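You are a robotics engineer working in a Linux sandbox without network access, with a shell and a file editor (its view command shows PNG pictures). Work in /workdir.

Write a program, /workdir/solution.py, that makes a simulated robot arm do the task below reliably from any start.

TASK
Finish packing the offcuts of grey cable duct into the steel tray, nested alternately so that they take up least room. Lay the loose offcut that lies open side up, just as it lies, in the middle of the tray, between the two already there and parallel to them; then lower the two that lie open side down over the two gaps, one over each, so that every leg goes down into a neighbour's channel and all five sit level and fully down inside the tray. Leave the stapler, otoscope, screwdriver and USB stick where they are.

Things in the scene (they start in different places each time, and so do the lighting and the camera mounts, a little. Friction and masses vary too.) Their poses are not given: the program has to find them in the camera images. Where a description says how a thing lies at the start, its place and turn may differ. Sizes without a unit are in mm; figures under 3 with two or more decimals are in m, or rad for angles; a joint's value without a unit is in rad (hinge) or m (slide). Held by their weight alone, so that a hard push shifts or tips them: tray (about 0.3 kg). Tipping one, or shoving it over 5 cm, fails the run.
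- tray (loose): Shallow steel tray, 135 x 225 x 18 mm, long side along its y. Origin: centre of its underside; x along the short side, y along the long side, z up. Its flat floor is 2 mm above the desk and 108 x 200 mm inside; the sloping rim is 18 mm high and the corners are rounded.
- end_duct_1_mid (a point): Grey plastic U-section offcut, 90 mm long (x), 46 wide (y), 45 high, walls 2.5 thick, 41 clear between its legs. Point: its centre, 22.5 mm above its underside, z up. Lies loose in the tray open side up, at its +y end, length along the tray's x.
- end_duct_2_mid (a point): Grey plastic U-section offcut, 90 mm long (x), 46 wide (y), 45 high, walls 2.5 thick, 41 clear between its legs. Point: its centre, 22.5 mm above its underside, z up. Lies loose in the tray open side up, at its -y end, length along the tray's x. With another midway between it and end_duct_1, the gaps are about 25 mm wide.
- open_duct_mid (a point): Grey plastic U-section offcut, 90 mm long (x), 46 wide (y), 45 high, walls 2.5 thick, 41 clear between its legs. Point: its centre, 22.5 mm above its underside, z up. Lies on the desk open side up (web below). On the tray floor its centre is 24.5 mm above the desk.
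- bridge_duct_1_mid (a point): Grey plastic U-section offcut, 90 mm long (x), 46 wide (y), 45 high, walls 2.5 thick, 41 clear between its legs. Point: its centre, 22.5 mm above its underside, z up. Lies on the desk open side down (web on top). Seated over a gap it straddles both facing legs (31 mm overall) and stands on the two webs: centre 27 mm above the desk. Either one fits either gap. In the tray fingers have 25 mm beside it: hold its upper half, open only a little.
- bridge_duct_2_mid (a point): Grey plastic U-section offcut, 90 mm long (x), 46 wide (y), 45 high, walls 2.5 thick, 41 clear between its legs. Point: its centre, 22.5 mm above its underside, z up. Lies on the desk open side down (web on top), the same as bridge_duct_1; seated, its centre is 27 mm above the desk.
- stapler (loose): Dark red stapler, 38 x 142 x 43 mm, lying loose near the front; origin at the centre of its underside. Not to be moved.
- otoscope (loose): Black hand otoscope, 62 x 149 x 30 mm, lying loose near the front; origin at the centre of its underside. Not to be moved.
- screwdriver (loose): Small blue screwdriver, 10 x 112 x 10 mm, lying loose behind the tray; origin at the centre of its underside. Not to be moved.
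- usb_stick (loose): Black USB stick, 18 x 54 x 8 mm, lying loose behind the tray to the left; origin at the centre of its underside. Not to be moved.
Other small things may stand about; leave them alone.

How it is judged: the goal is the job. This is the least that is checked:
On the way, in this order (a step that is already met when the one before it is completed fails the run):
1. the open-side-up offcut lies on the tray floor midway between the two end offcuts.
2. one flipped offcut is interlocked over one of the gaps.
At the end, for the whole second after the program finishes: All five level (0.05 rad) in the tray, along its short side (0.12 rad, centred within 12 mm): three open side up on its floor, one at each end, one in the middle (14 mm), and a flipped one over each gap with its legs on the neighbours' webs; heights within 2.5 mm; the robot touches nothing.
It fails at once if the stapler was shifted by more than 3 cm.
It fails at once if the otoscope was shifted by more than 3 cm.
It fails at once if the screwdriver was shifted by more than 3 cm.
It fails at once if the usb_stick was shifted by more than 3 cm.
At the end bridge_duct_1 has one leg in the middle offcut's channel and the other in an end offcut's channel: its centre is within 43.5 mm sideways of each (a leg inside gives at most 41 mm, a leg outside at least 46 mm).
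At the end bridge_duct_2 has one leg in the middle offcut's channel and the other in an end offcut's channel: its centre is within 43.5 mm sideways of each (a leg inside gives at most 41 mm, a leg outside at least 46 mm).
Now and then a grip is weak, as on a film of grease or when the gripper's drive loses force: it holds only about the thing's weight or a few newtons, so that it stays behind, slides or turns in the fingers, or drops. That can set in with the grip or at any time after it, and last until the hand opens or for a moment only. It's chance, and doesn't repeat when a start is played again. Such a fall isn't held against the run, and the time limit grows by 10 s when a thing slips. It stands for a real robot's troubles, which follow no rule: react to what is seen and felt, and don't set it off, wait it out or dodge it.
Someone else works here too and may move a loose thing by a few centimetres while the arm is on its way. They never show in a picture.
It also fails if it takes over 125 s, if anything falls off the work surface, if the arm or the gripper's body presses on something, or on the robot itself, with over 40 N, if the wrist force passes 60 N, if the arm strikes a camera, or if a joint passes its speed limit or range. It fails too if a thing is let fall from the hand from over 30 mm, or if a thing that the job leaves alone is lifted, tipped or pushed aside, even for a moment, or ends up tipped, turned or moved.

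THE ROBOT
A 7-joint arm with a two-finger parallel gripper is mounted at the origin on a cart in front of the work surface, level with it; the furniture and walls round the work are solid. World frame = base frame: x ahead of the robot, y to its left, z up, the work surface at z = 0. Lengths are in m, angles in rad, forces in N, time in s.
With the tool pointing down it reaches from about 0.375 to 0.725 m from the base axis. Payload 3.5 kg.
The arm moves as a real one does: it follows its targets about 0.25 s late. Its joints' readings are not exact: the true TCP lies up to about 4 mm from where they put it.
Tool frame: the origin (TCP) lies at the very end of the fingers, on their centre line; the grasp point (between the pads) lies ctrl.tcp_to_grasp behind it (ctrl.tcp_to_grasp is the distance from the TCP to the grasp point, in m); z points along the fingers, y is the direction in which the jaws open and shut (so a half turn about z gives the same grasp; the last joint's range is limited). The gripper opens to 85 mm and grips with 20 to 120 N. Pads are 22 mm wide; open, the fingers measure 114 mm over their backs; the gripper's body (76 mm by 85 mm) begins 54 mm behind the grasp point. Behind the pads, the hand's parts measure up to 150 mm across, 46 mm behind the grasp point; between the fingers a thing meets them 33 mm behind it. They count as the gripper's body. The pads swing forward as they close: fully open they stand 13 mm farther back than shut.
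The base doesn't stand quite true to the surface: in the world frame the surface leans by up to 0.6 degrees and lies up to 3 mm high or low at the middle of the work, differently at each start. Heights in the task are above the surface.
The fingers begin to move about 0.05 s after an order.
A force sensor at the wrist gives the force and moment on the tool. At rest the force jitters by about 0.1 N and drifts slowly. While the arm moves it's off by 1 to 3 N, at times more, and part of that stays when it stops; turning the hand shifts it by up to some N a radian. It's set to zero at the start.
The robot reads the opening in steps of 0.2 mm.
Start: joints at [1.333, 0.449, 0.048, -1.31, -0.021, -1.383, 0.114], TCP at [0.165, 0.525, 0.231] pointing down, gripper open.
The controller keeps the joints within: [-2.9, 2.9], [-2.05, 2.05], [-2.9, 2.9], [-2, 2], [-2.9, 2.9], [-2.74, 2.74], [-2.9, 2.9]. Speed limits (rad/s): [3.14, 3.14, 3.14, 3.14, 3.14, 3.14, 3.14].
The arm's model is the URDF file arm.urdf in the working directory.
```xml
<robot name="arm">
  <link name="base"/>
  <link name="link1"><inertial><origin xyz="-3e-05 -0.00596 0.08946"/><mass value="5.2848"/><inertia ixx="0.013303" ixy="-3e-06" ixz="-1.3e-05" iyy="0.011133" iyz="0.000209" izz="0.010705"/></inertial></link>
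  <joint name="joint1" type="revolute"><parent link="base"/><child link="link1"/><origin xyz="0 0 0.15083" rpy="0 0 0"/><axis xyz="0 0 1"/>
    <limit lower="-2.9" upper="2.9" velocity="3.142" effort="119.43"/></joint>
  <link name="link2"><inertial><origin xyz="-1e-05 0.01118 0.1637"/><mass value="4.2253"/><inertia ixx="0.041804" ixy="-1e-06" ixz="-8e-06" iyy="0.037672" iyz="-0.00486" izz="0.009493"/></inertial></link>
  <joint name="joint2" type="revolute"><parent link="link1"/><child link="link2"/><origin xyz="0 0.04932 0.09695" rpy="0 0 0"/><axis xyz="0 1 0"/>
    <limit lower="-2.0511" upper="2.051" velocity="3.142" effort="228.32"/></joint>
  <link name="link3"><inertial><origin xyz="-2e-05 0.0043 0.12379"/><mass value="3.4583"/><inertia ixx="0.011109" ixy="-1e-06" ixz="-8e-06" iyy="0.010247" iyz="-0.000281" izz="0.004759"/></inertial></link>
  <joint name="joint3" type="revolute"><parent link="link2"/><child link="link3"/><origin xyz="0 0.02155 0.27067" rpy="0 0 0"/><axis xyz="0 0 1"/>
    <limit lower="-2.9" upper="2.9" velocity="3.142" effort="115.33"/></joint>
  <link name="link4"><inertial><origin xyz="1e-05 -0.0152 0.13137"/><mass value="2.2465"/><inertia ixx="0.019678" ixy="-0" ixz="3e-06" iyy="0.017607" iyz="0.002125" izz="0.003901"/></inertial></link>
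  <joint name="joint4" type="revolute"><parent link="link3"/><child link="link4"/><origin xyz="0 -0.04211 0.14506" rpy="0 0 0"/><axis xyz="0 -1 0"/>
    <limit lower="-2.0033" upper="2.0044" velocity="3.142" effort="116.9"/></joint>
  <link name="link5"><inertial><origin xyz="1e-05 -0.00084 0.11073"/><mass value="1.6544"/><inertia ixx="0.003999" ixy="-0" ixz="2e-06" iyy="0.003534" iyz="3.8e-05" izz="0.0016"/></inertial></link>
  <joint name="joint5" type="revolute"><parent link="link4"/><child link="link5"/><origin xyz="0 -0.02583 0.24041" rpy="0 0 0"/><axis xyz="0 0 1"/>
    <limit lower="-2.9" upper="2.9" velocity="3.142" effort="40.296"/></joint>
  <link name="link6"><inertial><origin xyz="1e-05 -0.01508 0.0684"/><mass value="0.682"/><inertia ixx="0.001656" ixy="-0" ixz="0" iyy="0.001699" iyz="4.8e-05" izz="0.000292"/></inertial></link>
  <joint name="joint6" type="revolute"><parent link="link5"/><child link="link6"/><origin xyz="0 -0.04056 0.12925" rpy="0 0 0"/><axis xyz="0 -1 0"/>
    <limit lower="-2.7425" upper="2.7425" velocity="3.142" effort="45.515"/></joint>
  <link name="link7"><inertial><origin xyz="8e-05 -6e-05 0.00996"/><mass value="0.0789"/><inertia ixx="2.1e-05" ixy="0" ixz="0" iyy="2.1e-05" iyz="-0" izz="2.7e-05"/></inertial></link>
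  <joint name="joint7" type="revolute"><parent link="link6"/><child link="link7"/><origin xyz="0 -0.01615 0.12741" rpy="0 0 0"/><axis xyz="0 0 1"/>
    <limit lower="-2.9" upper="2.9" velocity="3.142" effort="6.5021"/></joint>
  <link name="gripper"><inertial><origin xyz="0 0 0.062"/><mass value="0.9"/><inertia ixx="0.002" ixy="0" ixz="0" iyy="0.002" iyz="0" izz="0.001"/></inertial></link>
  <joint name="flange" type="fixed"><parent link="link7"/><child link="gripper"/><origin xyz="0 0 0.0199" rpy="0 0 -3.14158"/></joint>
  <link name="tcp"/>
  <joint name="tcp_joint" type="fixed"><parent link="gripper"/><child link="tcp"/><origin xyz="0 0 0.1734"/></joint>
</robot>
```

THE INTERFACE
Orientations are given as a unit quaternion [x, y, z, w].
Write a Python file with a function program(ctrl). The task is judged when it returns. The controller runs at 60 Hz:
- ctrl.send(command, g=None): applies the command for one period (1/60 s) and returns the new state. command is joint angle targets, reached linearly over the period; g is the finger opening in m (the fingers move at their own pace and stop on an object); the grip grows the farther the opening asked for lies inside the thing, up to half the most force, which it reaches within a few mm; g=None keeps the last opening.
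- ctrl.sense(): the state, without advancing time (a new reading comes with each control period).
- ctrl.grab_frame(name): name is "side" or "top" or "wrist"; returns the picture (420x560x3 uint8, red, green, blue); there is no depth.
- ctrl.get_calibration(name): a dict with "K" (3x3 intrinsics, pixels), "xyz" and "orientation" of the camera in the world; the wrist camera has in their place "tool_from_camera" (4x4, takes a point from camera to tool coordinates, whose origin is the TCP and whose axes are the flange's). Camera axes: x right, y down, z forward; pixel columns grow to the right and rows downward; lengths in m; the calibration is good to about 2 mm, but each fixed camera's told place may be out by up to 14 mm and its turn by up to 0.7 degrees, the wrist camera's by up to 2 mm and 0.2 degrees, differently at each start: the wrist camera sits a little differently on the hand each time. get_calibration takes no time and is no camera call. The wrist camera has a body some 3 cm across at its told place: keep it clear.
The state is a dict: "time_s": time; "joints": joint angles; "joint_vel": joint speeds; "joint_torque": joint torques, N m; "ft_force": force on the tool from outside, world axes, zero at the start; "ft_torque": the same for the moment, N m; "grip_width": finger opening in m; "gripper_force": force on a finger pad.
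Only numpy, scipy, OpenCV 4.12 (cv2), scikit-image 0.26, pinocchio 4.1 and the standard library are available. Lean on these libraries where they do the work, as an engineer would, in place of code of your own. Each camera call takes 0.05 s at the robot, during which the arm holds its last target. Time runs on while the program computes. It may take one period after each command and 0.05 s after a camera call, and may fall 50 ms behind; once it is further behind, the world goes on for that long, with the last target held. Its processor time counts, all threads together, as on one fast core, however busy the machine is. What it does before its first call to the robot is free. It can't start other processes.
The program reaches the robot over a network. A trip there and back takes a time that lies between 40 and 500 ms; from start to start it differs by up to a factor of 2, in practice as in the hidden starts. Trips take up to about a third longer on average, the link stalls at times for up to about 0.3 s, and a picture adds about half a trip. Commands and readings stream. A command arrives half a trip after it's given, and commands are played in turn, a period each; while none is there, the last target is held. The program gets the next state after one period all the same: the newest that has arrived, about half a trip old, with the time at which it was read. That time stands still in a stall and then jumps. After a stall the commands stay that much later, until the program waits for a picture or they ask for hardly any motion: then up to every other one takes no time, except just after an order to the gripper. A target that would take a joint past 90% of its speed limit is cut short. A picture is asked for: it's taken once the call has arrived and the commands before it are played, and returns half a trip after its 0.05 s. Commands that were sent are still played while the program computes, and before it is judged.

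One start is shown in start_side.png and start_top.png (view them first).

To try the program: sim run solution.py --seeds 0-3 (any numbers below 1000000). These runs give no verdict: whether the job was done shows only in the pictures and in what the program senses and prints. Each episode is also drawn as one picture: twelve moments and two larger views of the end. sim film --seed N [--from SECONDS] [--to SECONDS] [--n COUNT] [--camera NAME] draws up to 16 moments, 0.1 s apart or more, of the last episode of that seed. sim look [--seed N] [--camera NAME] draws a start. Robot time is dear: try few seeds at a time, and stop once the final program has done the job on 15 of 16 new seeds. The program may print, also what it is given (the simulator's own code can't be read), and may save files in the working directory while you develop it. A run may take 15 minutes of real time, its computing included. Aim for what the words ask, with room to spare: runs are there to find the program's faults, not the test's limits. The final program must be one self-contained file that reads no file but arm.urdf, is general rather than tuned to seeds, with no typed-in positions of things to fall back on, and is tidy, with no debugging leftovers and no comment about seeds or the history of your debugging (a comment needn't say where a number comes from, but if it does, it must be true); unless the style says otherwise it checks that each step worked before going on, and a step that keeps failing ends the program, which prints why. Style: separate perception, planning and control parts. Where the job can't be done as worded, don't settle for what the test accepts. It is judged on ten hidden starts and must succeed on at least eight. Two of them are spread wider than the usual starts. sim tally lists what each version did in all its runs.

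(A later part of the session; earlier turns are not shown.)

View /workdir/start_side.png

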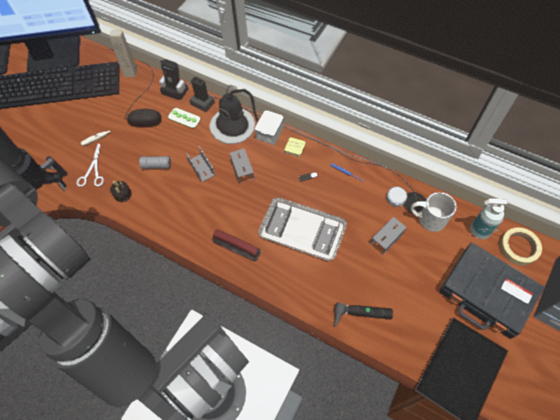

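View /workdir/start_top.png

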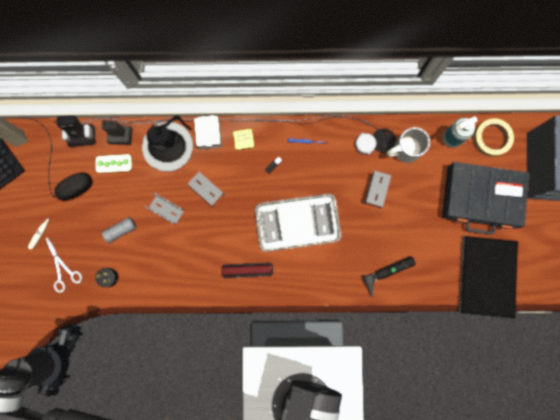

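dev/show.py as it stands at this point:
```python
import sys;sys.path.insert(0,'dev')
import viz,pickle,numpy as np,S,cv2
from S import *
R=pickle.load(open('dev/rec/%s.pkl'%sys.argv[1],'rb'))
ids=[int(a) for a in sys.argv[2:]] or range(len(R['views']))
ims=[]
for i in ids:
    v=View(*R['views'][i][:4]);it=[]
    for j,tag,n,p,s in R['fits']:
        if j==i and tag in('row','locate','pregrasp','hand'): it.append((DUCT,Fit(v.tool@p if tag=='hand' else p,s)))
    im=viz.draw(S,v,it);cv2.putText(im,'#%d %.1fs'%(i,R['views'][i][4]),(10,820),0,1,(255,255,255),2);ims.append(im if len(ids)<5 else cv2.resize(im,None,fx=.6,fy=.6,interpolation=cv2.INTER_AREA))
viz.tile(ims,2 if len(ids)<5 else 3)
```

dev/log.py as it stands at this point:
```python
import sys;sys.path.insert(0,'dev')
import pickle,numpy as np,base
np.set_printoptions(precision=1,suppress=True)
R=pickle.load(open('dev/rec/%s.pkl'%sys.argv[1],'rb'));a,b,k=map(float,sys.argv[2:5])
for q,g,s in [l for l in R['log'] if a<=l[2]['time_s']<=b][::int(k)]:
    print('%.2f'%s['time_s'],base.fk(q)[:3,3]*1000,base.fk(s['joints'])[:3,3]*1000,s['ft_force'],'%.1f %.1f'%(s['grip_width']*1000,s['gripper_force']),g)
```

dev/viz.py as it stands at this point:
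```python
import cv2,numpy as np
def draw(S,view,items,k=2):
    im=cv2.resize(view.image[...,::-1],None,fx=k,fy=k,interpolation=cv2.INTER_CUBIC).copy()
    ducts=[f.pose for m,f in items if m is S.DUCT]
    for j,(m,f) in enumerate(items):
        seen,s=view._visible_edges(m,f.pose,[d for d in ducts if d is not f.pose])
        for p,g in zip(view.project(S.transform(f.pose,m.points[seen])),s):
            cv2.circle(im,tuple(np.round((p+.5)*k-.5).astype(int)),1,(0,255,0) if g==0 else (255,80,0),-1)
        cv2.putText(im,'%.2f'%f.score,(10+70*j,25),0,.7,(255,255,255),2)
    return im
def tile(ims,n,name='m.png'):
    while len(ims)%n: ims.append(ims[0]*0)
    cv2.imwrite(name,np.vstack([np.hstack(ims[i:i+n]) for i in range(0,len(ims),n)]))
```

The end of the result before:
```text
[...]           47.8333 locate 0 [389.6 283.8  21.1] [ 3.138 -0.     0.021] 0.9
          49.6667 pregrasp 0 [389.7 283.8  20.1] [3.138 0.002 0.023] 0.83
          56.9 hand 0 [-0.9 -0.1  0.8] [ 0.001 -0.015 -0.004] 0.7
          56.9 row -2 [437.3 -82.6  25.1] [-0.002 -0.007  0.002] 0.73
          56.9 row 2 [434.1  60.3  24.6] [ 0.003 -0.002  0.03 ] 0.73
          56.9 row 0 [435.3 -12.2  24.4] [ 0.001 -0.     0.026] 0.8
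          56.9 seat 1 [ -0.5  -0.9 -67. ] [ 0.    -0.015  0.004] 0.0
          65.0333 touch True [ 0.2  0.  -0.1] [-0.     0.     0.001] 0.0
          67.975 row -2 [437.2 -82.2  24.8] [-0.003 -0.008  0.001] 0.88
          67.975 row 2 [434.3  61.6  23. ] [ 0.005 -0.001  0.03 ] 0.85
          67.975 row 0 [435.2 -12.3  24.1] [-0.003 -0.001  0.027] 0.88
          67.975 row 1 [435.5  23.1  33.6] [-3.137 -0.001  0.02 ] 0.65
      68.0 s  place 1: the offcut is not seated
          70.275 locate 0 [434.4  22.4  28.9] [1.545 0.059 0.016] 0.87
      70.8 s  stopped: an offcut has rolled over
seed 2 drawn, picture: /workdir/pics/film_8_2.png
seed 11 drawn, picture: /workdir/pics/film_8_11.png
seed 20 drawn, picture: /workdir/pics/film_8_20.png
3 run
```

```bash
cd /workdir; python dev/show.py 33327 3 7 11 12; cp m.png m2.png; python dev/show.py 30283 8 11 12 13; python dev/log.py 32189 32.5 36 8;  python dev/log.py 30283 12 15 8; python dev/log.py 32189 53.5 56 12
```

View /workdir/m2.png

View /workdir/m.png

```text
32.56 [ 486.  -232.9   18.1] [ 486.  -232.9   18.6] [-0.5 -0.2  0. ] 56.1 0.0 None
32.69 [ 486.  -232.9   18.1] [ 486.  -232.9   18.3] [-0.5 -0.3  0.1] 56.1 0.0 None
32.83 [ 486.  -232.9   18.1] [ 486.  -232.9   18.1] [-0.7 -0.3  0.1] 56.1 0.0 None
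32.96 [ 486.  -232.9   18.1] [ 486.  -232.9   18.1] [-0.7 -0.4 -0. ] 47.6 0.0 None
33.09 [ 486.  -232.9   18.1] [ 486.6 -233.2   18.4] [ 0.   0.4 12.5] 44.8 63.0 None
33.23 [ 486.  -232.9   18.5] [ 486.6 -233.2   18.1] [-0.5 -0.2 -0.5] 45.6 20.5 None
33.34 [ 486.  -233.    24.4] [ 486.6 -233.2   18.1] [-0.6 -0.3 -0.3] 45.8 4.5 None
33.49 [ 486.1 -233.    38.3] [ 486.6 -233.2   18.1] [-0.5 -0.2 -0.2] 45.8 4.4 None
33.58 [ 486.2 -233.1   57.3] [ 486.6 -233.2   18.1] [-0.5 -0.1 -0.2] 45.8 4.3 None
33.76 [ 486.3 -233.1   75.5] [ 485.2 -232.7   18.2] [-0.6 -0.6 -0.9] 45.8 4.3 None
33.89 [ 486.4 -233.2   87.5] [ 484.  -232.2   24.4] [-1.6 -0.6 -0.6] 45.8 3.5 None
33.99 [ 486.4 -233.2   91.4] [ 485.  -232.6   34.6] [-0.5 -1.  -1. ] 45.8 2.7 None
34.13 [ 486.6 -233.2   71.8] [ 486.1 -233.    52.6] [-0.2  0.1  0.8] 40.0 0.0 None
34.27 [ 485.4 -232.7   40.6] [ 486.6 -233.2   70.2] [ 0.4 -0.2  0.2] 40.0 0.0 None
34.37 [ 485.4 -232.7   40.6] [ 486.7 -233.2   78.9] [-1.   0.2  0.9] 40.0 0.0 None
34.47 [ 485.4 -232.7   40.6] [ 486.8 -233.2   84.7] [-0.3 -0.2  0.8] 40.0 0.0 None
34.68 [ 485.4 -232.7   40.6] [ 488.3 -233.8   67.7] [ 1.2 -1.2 -1.4] 45.8 0.0 None
34.83 [ 485.4 -232.7   41.8] [ 486.6 -233.2   50.8] [-0.5 -0.2 -0.3] 52.1 0.0 None
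34.97 [ 485.5 -232.8   50.8] [ 486.  -233.    44.6] [-0.8  0.  -0.1] 52.1 0.0 None
35.09 [ 485.6 -232.8   67.2] [ 485.8 -232.9   42.3] [-0.4 -0.2  0. ] 52.1 0.0 None
35.23 [ 485.8 -232.9   83.1] [ 485.6 -232.8   41.4] [-0.3 -0.1  0. ] 52.1 0.0 None
35.34 [ 485.8 -232.9   90.9] [ 485.6 -232.8   41.3] [-0.4 -0.3  0. ] 52.1 0.0 None
35.49 [ 485.8 -232.9   91.6] [ 483.2 -231.9   45.9] [-0.5  0.1 -0.7] 52.1 0.0 None
35.62 [ 485.9 -233.    95.9] [ 484.6 -232.4   59.3] [-0.5  0.4 -0.5] 52.1 0.0 None
35.71 [ 486.  -233.   108.6] [ 485.3 -232.8   68.7] [-0.6  0.1 -0.5] 52.1 0.0 None
35.90 [ 486.1 -233.1  123.7] [ 485.9 -233.    84.5] [-0.2  0.   0.1] 55.9 0.0 None
35.99 [ 486.1 -233.1  132.4] [ 485.8 -232.9   88.1] [-0.  -0.1  0.2] 56.1 0.0 None
12.00 [494.5 162.8  17.7] [494.7 163.1  18.1] [ 0.1  0.1 14.4] 44.8 65.0 None
12.12 [494.5 162.8  17.7] [494.7 163.1  18.1] [-0.2  0.5 11.5] 44.8 64.8 None
12.27 [494.5 162.8  20.3] [494.7 163.   17.8] [-0.2  0.6  0.6] 45.8 11.7 None
12.40 [494.5 162.8  30.9] [494.7 163.   17.8] [-0.1  0.4  0.8] 45.8 10.3 None
12.53 [494.4 162.9  48.6] [494.7 163.   17.8] [-0.2  0.7  0.9] 45.8 10.3 None
12.64 [494.4 162.9  68.1] [494.7 163.   17.8] [-0.1  0.6  1. ] 45.8 10.3 None
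12.80 [494.3 162.9  82.8] [492.2 161.9  22.6] [-0.4  0.3 -1.5] 45.8 8.6 None
12.93 [494.3 162.9  89. ] [492.8 162.1  35.1] [-0.7  0.2 -0.5] 45.6 6.6 None
13.01 [494.5 162.9  81.9] [493.6 162.4  44.3] [-0.5  0.1  0.3] 40.2 0.0 None
13.11 [494.  162.6  51.8] [494.1 162.7  56.2] [-1.  -0.1  0.8] 40.0 0.0 None
13.32 [493.4 162.3  40.6] [494.6 162.9  77.9] [-0.2  0.3  0.1] 40.0 0.0 None
13.47 [493.4 162.3  40.6] [494.7 163.   84.4] [-0.2  0.5  0.1] 40.0 0.0 None
13.61 [493.4 162.3  40.6] [497.5 164.4  75.8] [-0.7  0.8  0.9] 40.0 0.0 None
13.73 [493.4 162.3  40.6] [495.6 163.5  58. ] [-0.5  0.8 -0.1] 51.9 0.0 None
13.85 [493.4 162.3  45. ] [494.5 163.   48.3] [-0.1  0.6 -0.2] 52.1 0.0 None
14.00 [493.4 162.4  58.6] [493.9 162.7  43.3] [-0.1  0.5  0.2] 52.1 0.0 None
14.12 [493.4 162.4  75.6] [493.7 162.6  41.8] [-0.3  0.5  0.3] 52.1 0.0 None
14.28 [493.4 162.4  87. ] [493.6 162.5  41.5] [0.  0.4 0.3] 52.1 0.0 None
14.37 [493.4 162.5  89.5] [491.8 161.7  42.9] [-0.5 -0.  -1.3] 52.1 0.0 None
14.49 [493.4 162.5  91.2] [491.3 161.5  53. ] [-0.5 -0.5 -0.2] 52.1 0.0 None
14.64 [493.4 162.5 101.1] [492.9 162.2  69.4] [0.1 0.8 0.3] 52.1 0.0 None
14.79 [493.5 162.5 116.3] [493.4 162.4  81.6] [-0.2  0.5  0.7] 55.5 0.0 None
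14.93 [493.5 162.6 128.2] [493.3 162.4  86.8] [-0.1  0.6  0.4] 56.1 0.0 None
53.53 [537.5 -44.6  23.3] [537.5 -44.4  27.2] [-0.4 -0.1 -1.2] 45.6 18.5 None
53.73 [537.5 -44.6  22.5] [537.5 -44.4  25.9] [-0.2 -0.1 -1. ] 45.6 18.5 None
53.92 [537.5 -44.6  21.9] [537.5 -44.4  24.5] [-0.4  0.  -0.8] 45.6 18.5 None
54.14 [537.5 -44.6  21.3] [537.6 -44.5  23.4] [-1.1 -0.6  2. ] 45.6 18.8 None
54.33 [537.5 -44.6  20.7] [537.7 -44.5  22.6] [-0.5 -0.8  1.9] 45.6 19.3 None
54.51 [537.5 -44.6  20.1] [537.7 -44.5  22. ] [-0.2 -0.4  2.1] 45.6 19.8 None
54.73 [537.5 -44.6  19.5] [537.6 -44.5  21.2] [-0.5 -0.5  1.9] 45.6 20.4 None
54.94 [537.5 -44.6  18.9] [537.5 -44.5  20.6] [-0.3 -0.5  1.9] 45.6 19.3 None
55.13 [537.5 -44.6  18.3] [537.5 -44.5  20. ] [-0.4 -0.2  1.9] 45.6 18.5 None
55.34 [537.5 -44.6  17.9] [537.5 -44.4  19.4] [-0.6 -0.3  2.1] 45.6 18.5 None
55.54 [537.5 -44.6  17.9] [537.5 -44.5  18.8] [-0.5  0.3  1.9] 45.6 18.5 None
55.74 [537.5 -44.6  17.9] [537.6 -44.5  18.2] [-0.5  0.5  1.8] 45.6 18.5 None
55.86 [537.5 -44.6  17.9] [537.6 -44.5  18. ] [-0.3  0.4  2.2] 45.8 18.5 None
```

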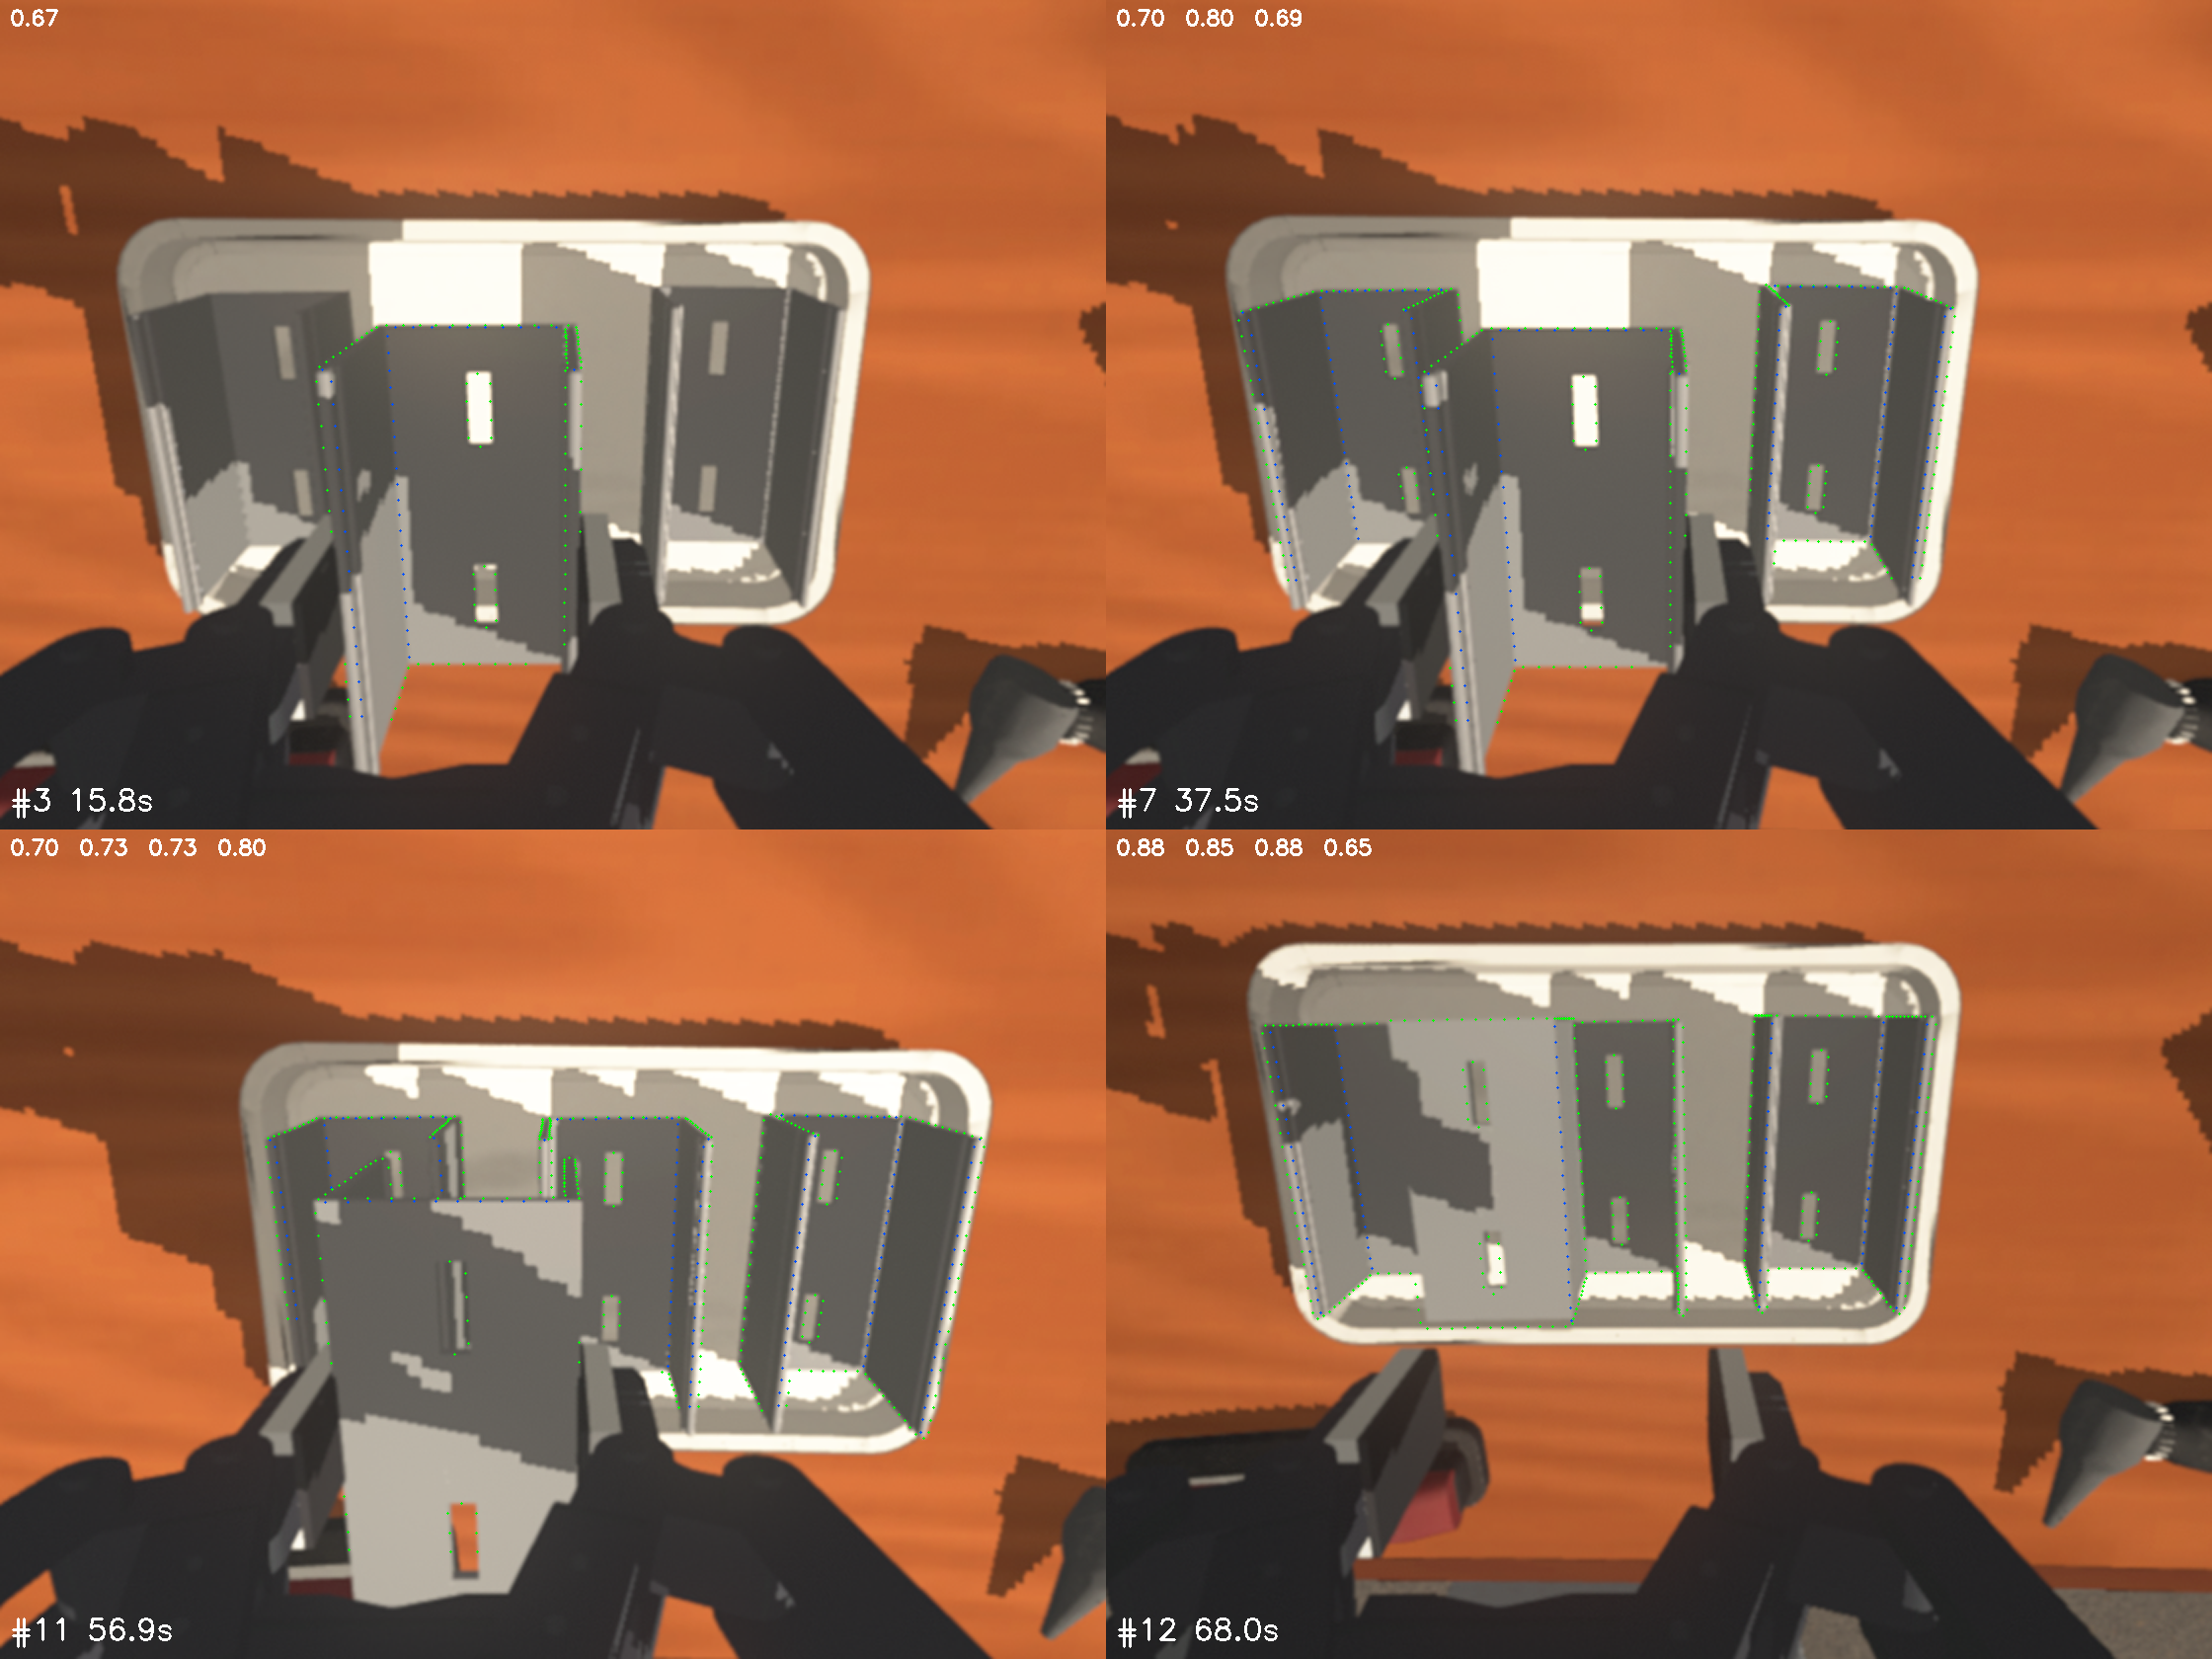

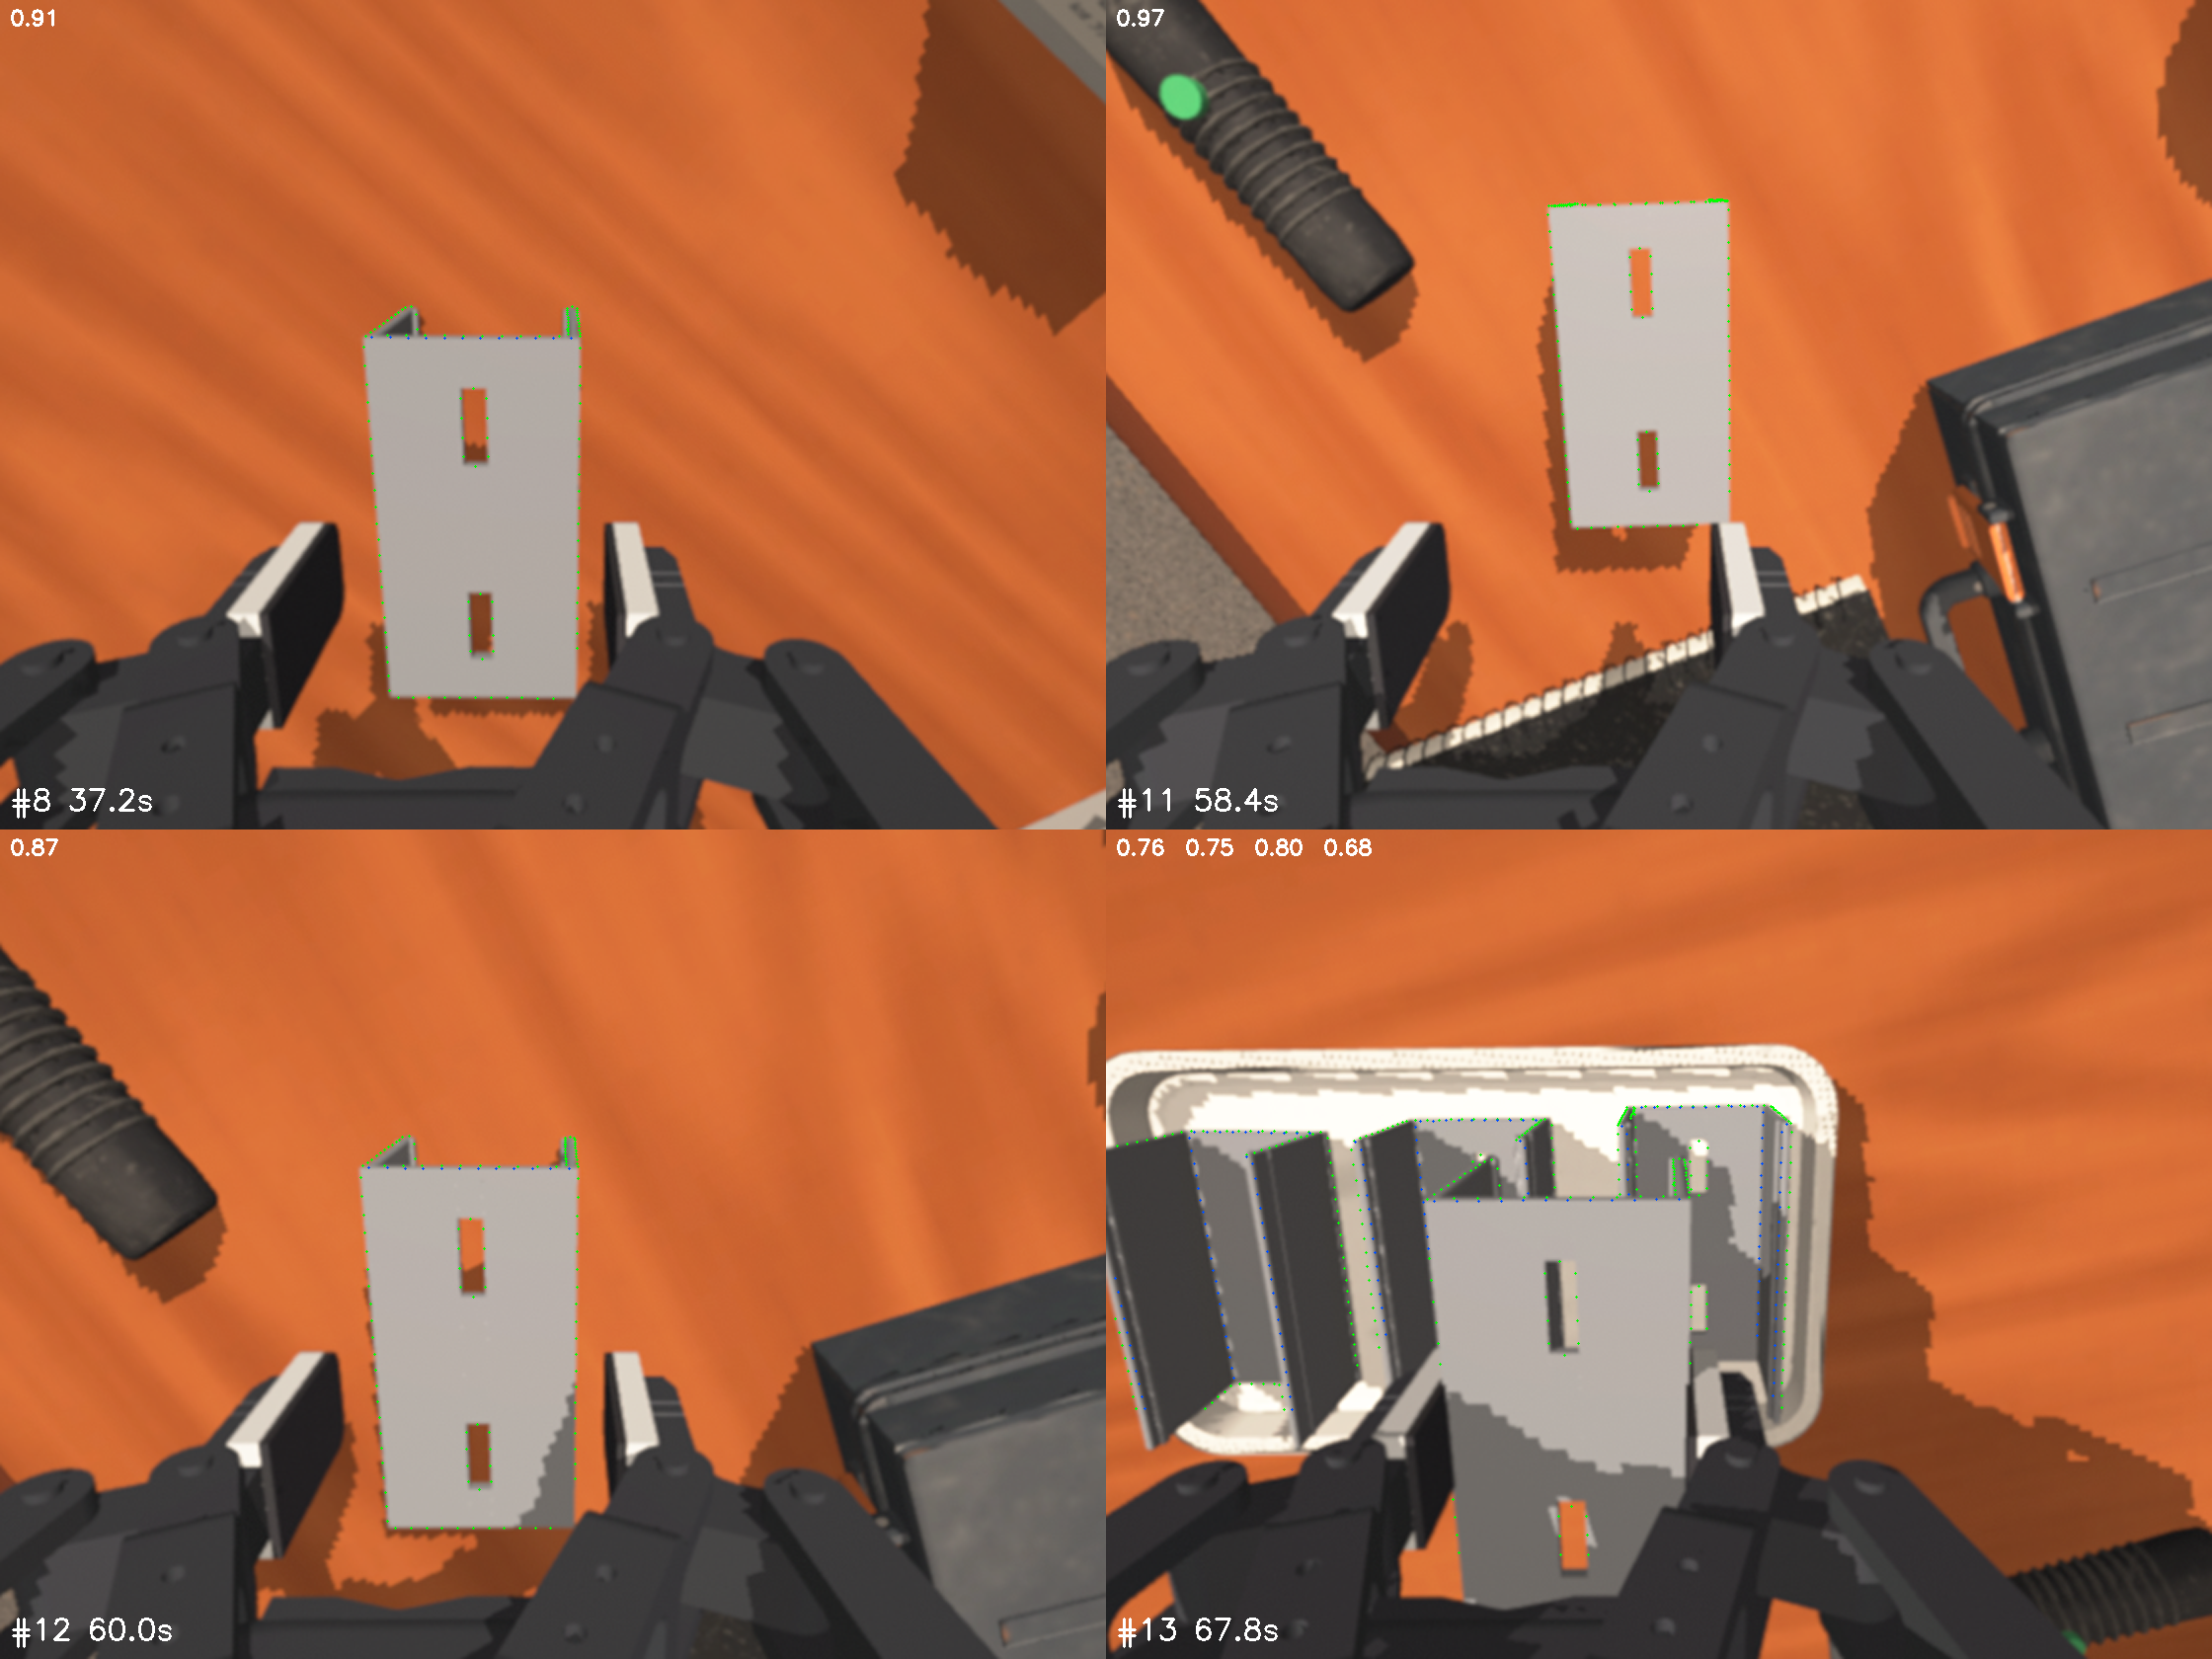

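```bash
cd /workdir; python dev/log.py 30283 53.6 55.4 5; cat > dev/t6.py <<'E'
import sys;sys.path.insert(0,'dev')
import viz,pickle,numpy as np,S,cv2,time,base
from S import *
np.set_printoptions(precision=3,suppress=True)
R=pickle.load(open('dev/rec/30283.pkl','rb'));ims=[]
tr=make_pose((.530,-.045,-.005),-.22)
for i,V in enumerate(R['views']):
    P=[(tag,n,p) for j,tag,n,p,s in R['fits'] if j==i and tag=='row']
    v=View(*V[:4])
    q=[l[0] for l in R['log'] if l[2]['time_s']<=V[4]][-1]
    print(i,V[4],(v.tool-base.fk(q))[:3,3]*1000)
    if not P: continue
    f=v.search(TRAY,[tr],grid(.02,.002),LYING_LEVEL,[p for _,_,p in P]);print('   ',f.pose[:3,3]*1000,yaw_of(f.pose),f.score,[(np.linalg.inv(f.pose)@p)[:3,3]*1000 for _,_,p in P])
    if i in(0,6,10,13): ims.append(viz.draw(S,v,[(TRAY,f)]))
viz.tile(ims,2)
E
python dev/t6.py
```

View /workdir/m.png

```text
53.80 [519.7  16.4 107.6] [536.5 210.5  94.4] [-1.4  1.1  0.5] 52.1 0.0 None
53.89 [512.8  -5.9 109.3] [539.3 184.3  96.2] [ 0.5  0.2 -1.1] 52.1 0.0 None
53.98 [507.  -22.1 110.6] [540.6 165.9  97.6] [-0.  -1.8  0.3] 52.1 0.0 None
54.06 [503.  -32.4 111.4] [539.9 161.1  97.6] [ 0.5  0.3 -0.2] 52.1 0.0 None
54.13 [500.9 -37.5 111.8] [539.9 148.5  98.5] [0.1 0.5 0.2] 52.1 0.0 None
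54.23 [500.3 -38.9 112. ] [538.6 121.9 100.4] [-0.8  1.2  0.5] 52.1 0.0 None
54.33 [500.3 -38.9 112. ] [535.3  87.5 102.9] [-2.2  0.8  0.8] 52.1 0.0 None
54.41 [500.3 -38.9 112. ] [530.7  57.8 105. ] [-1.6  2.3  1.5] 52.1 0.0 None
54.48 [500.3 -38.9 112. ] [526.2  34.2 106.7] [0.7 0.  0.3] 52.1 0.0 None
54.57 [500.3 -38.9 112. ] [517.8   9.5 108.6] [-1.1 -0.1 -0.3] 52.1 0.0 None
54.63 [500.3 -38.9 112. ] [513.2  -5.4 109.7] [-0.4 -0.8  0.6] 52.1 0.0 None
55.28 [500.3 -38.9 112. ] [500.5 -38.3 111.9] [-0.4  0.5  0.1] 52.1 0.0 None
55.38 [500.3 -39.2 111.9] [500.4 -38.6 111.9] [-0.6  0.4  0. ] 52.1 0.0 None
0 4.45 [0.001 0.007 0.051]
    [529.878 -45.311  -3.468] -0.2144179581371663 0.9429467193092139 [array([  3.589, -71.483,  21.949]), array([-3.061, 73.047, 23.832])]
1 6.6167 [ 0.128 -0.089  0.14 ]
2 8.3167 [ 0.004 -0.206  0.237]
3 16.3583 [ 0.417 -0.113  0.069]
4 18.2833 [0.003 0.094 0.255]
5 25.175 [0.034 0.384 0.162]
    [524.302 -45.05   -6.252] -0.21355747513595183 0.7782336807396066 [array([  8.684, -70.511,  24.417]), array([ 1.924, 73.728, 26.67 ])]
6 33.1 [ 0.045 -0.028 -0.168]
    [529.339 -44.651  -2.896] -0.2132419719411312 0.9618232133759137 [array([  3.388, -71.276,  22.534]), array([-3.15 , 73.163, 23.372]), array([ 0.012, -0.33 , 22.844])]
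7 35.575 [ 0.209 -0.427  0.017]
8 37.2333 [0.035 0.16  0.377]
9 44.5667 [-0.081  0.313  0.003]
    [524.388 -44.135  -3.154] -0.21429739650899193 0.8057403935244114 [array([  8.871, -71.093,  23.032]), array([ 1.657, 73.24 , 23.379]), array([ 5.222, -0.56 , 22.784])]
10 55.1083 [ 0.543  1.469 -0.072]
    [527.932 -48.858  -3.407] -0.22758252354009328 0.9509089714448735 [array([  3.401, -71.201,  22.656]), array([-3.161, 73.409, 23.012]), array([ 0.074, -0.314, 23.211])]
11 58.3583 [ 0.079 -0.032  0.044]
12 60.05 [0.302 0.278 0.202]
13 67.825 [-0.052 -0.749  0.099]
    [530.296 -44.76   -4.319] -0.21891402562038176 0.7890990139353894 [array([  3.103, -71.283,  23.56 ]), array([-3.592, 73.395, 24.307]), array([-0.384, -0.484, 24.448])]
14 69.3667 [-0.071 -0.036 -0.009]
    [523.333 -44.053  -9.445] -0.21531374427835392 0.7808045133679533 [array([ 10.275, -69.982,  28.378]), array([ 3.605, 74.651, 29.672]), array([ 6.814,  0.767, 29.813])]
15 80.65 [ 0.128 -0.291  0.038]
    [529.494 -45.279  -3.58 ] -0.21573723345908694 0.9657642980979864 [array([  3.376, -71.275,  22.394]), array([-3.106, 73.307, 23.195]), array([ 0.045, -0.283, 22.75 ])]
16 83.9167 [-0.168  0.178  0.093]
17 85.5667 [ 0.076 -0.019  0.305]
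18 93.0667 [ 0.067 -0.362  0.097]
    [526.422 -37.428  -3.473] -0.21939774090907188 0.816768211616274 [array([  8.401, -77.68 ,  21.929]), array([ 1.688, 67.156, 23.43 ]), array([ 4.796, -6.518, 22.925])]
19 105.0 [ 0.222 -0.231  0.078]
    [529.442 -44.905  -3.671] -0.21697596337201763 0.9588040002125899 [array([  3.441, -71.326,  22.484]), array([-3.206, 73.251, 23.327]), array([-0.099,  0.077, 20.971])]
20 108.2167 [-0.01   0.384  0.053]
21 109.7667 [-0.011 -0.142  0.237]
22 117.4 [ 0.024 -0.505  0.108]
    [530.35  -44.477  -3.365] -0.2185854785362745 0.7905673129164791 [array([  3.041, -71.677,  22.136]), array([-3.623, 73.113, 23.33 ]), array([-0.117, -2.192, 20.387])]
23 129.2083 [ 0.126 -0.521  0.084]
    [529.544 -45.031  -3.526] -0.21569063457255028 0.9688605048919672 [array([  3.338, -71.311,  22.362]), array([-3.145, 73.163, 23.437]), array([-0.102,  0.166, 20.785])]
24 132.4917 [0.349 0.301 0.   ]
25 134.075 [-0.138 -0.3    0.28 ]
```

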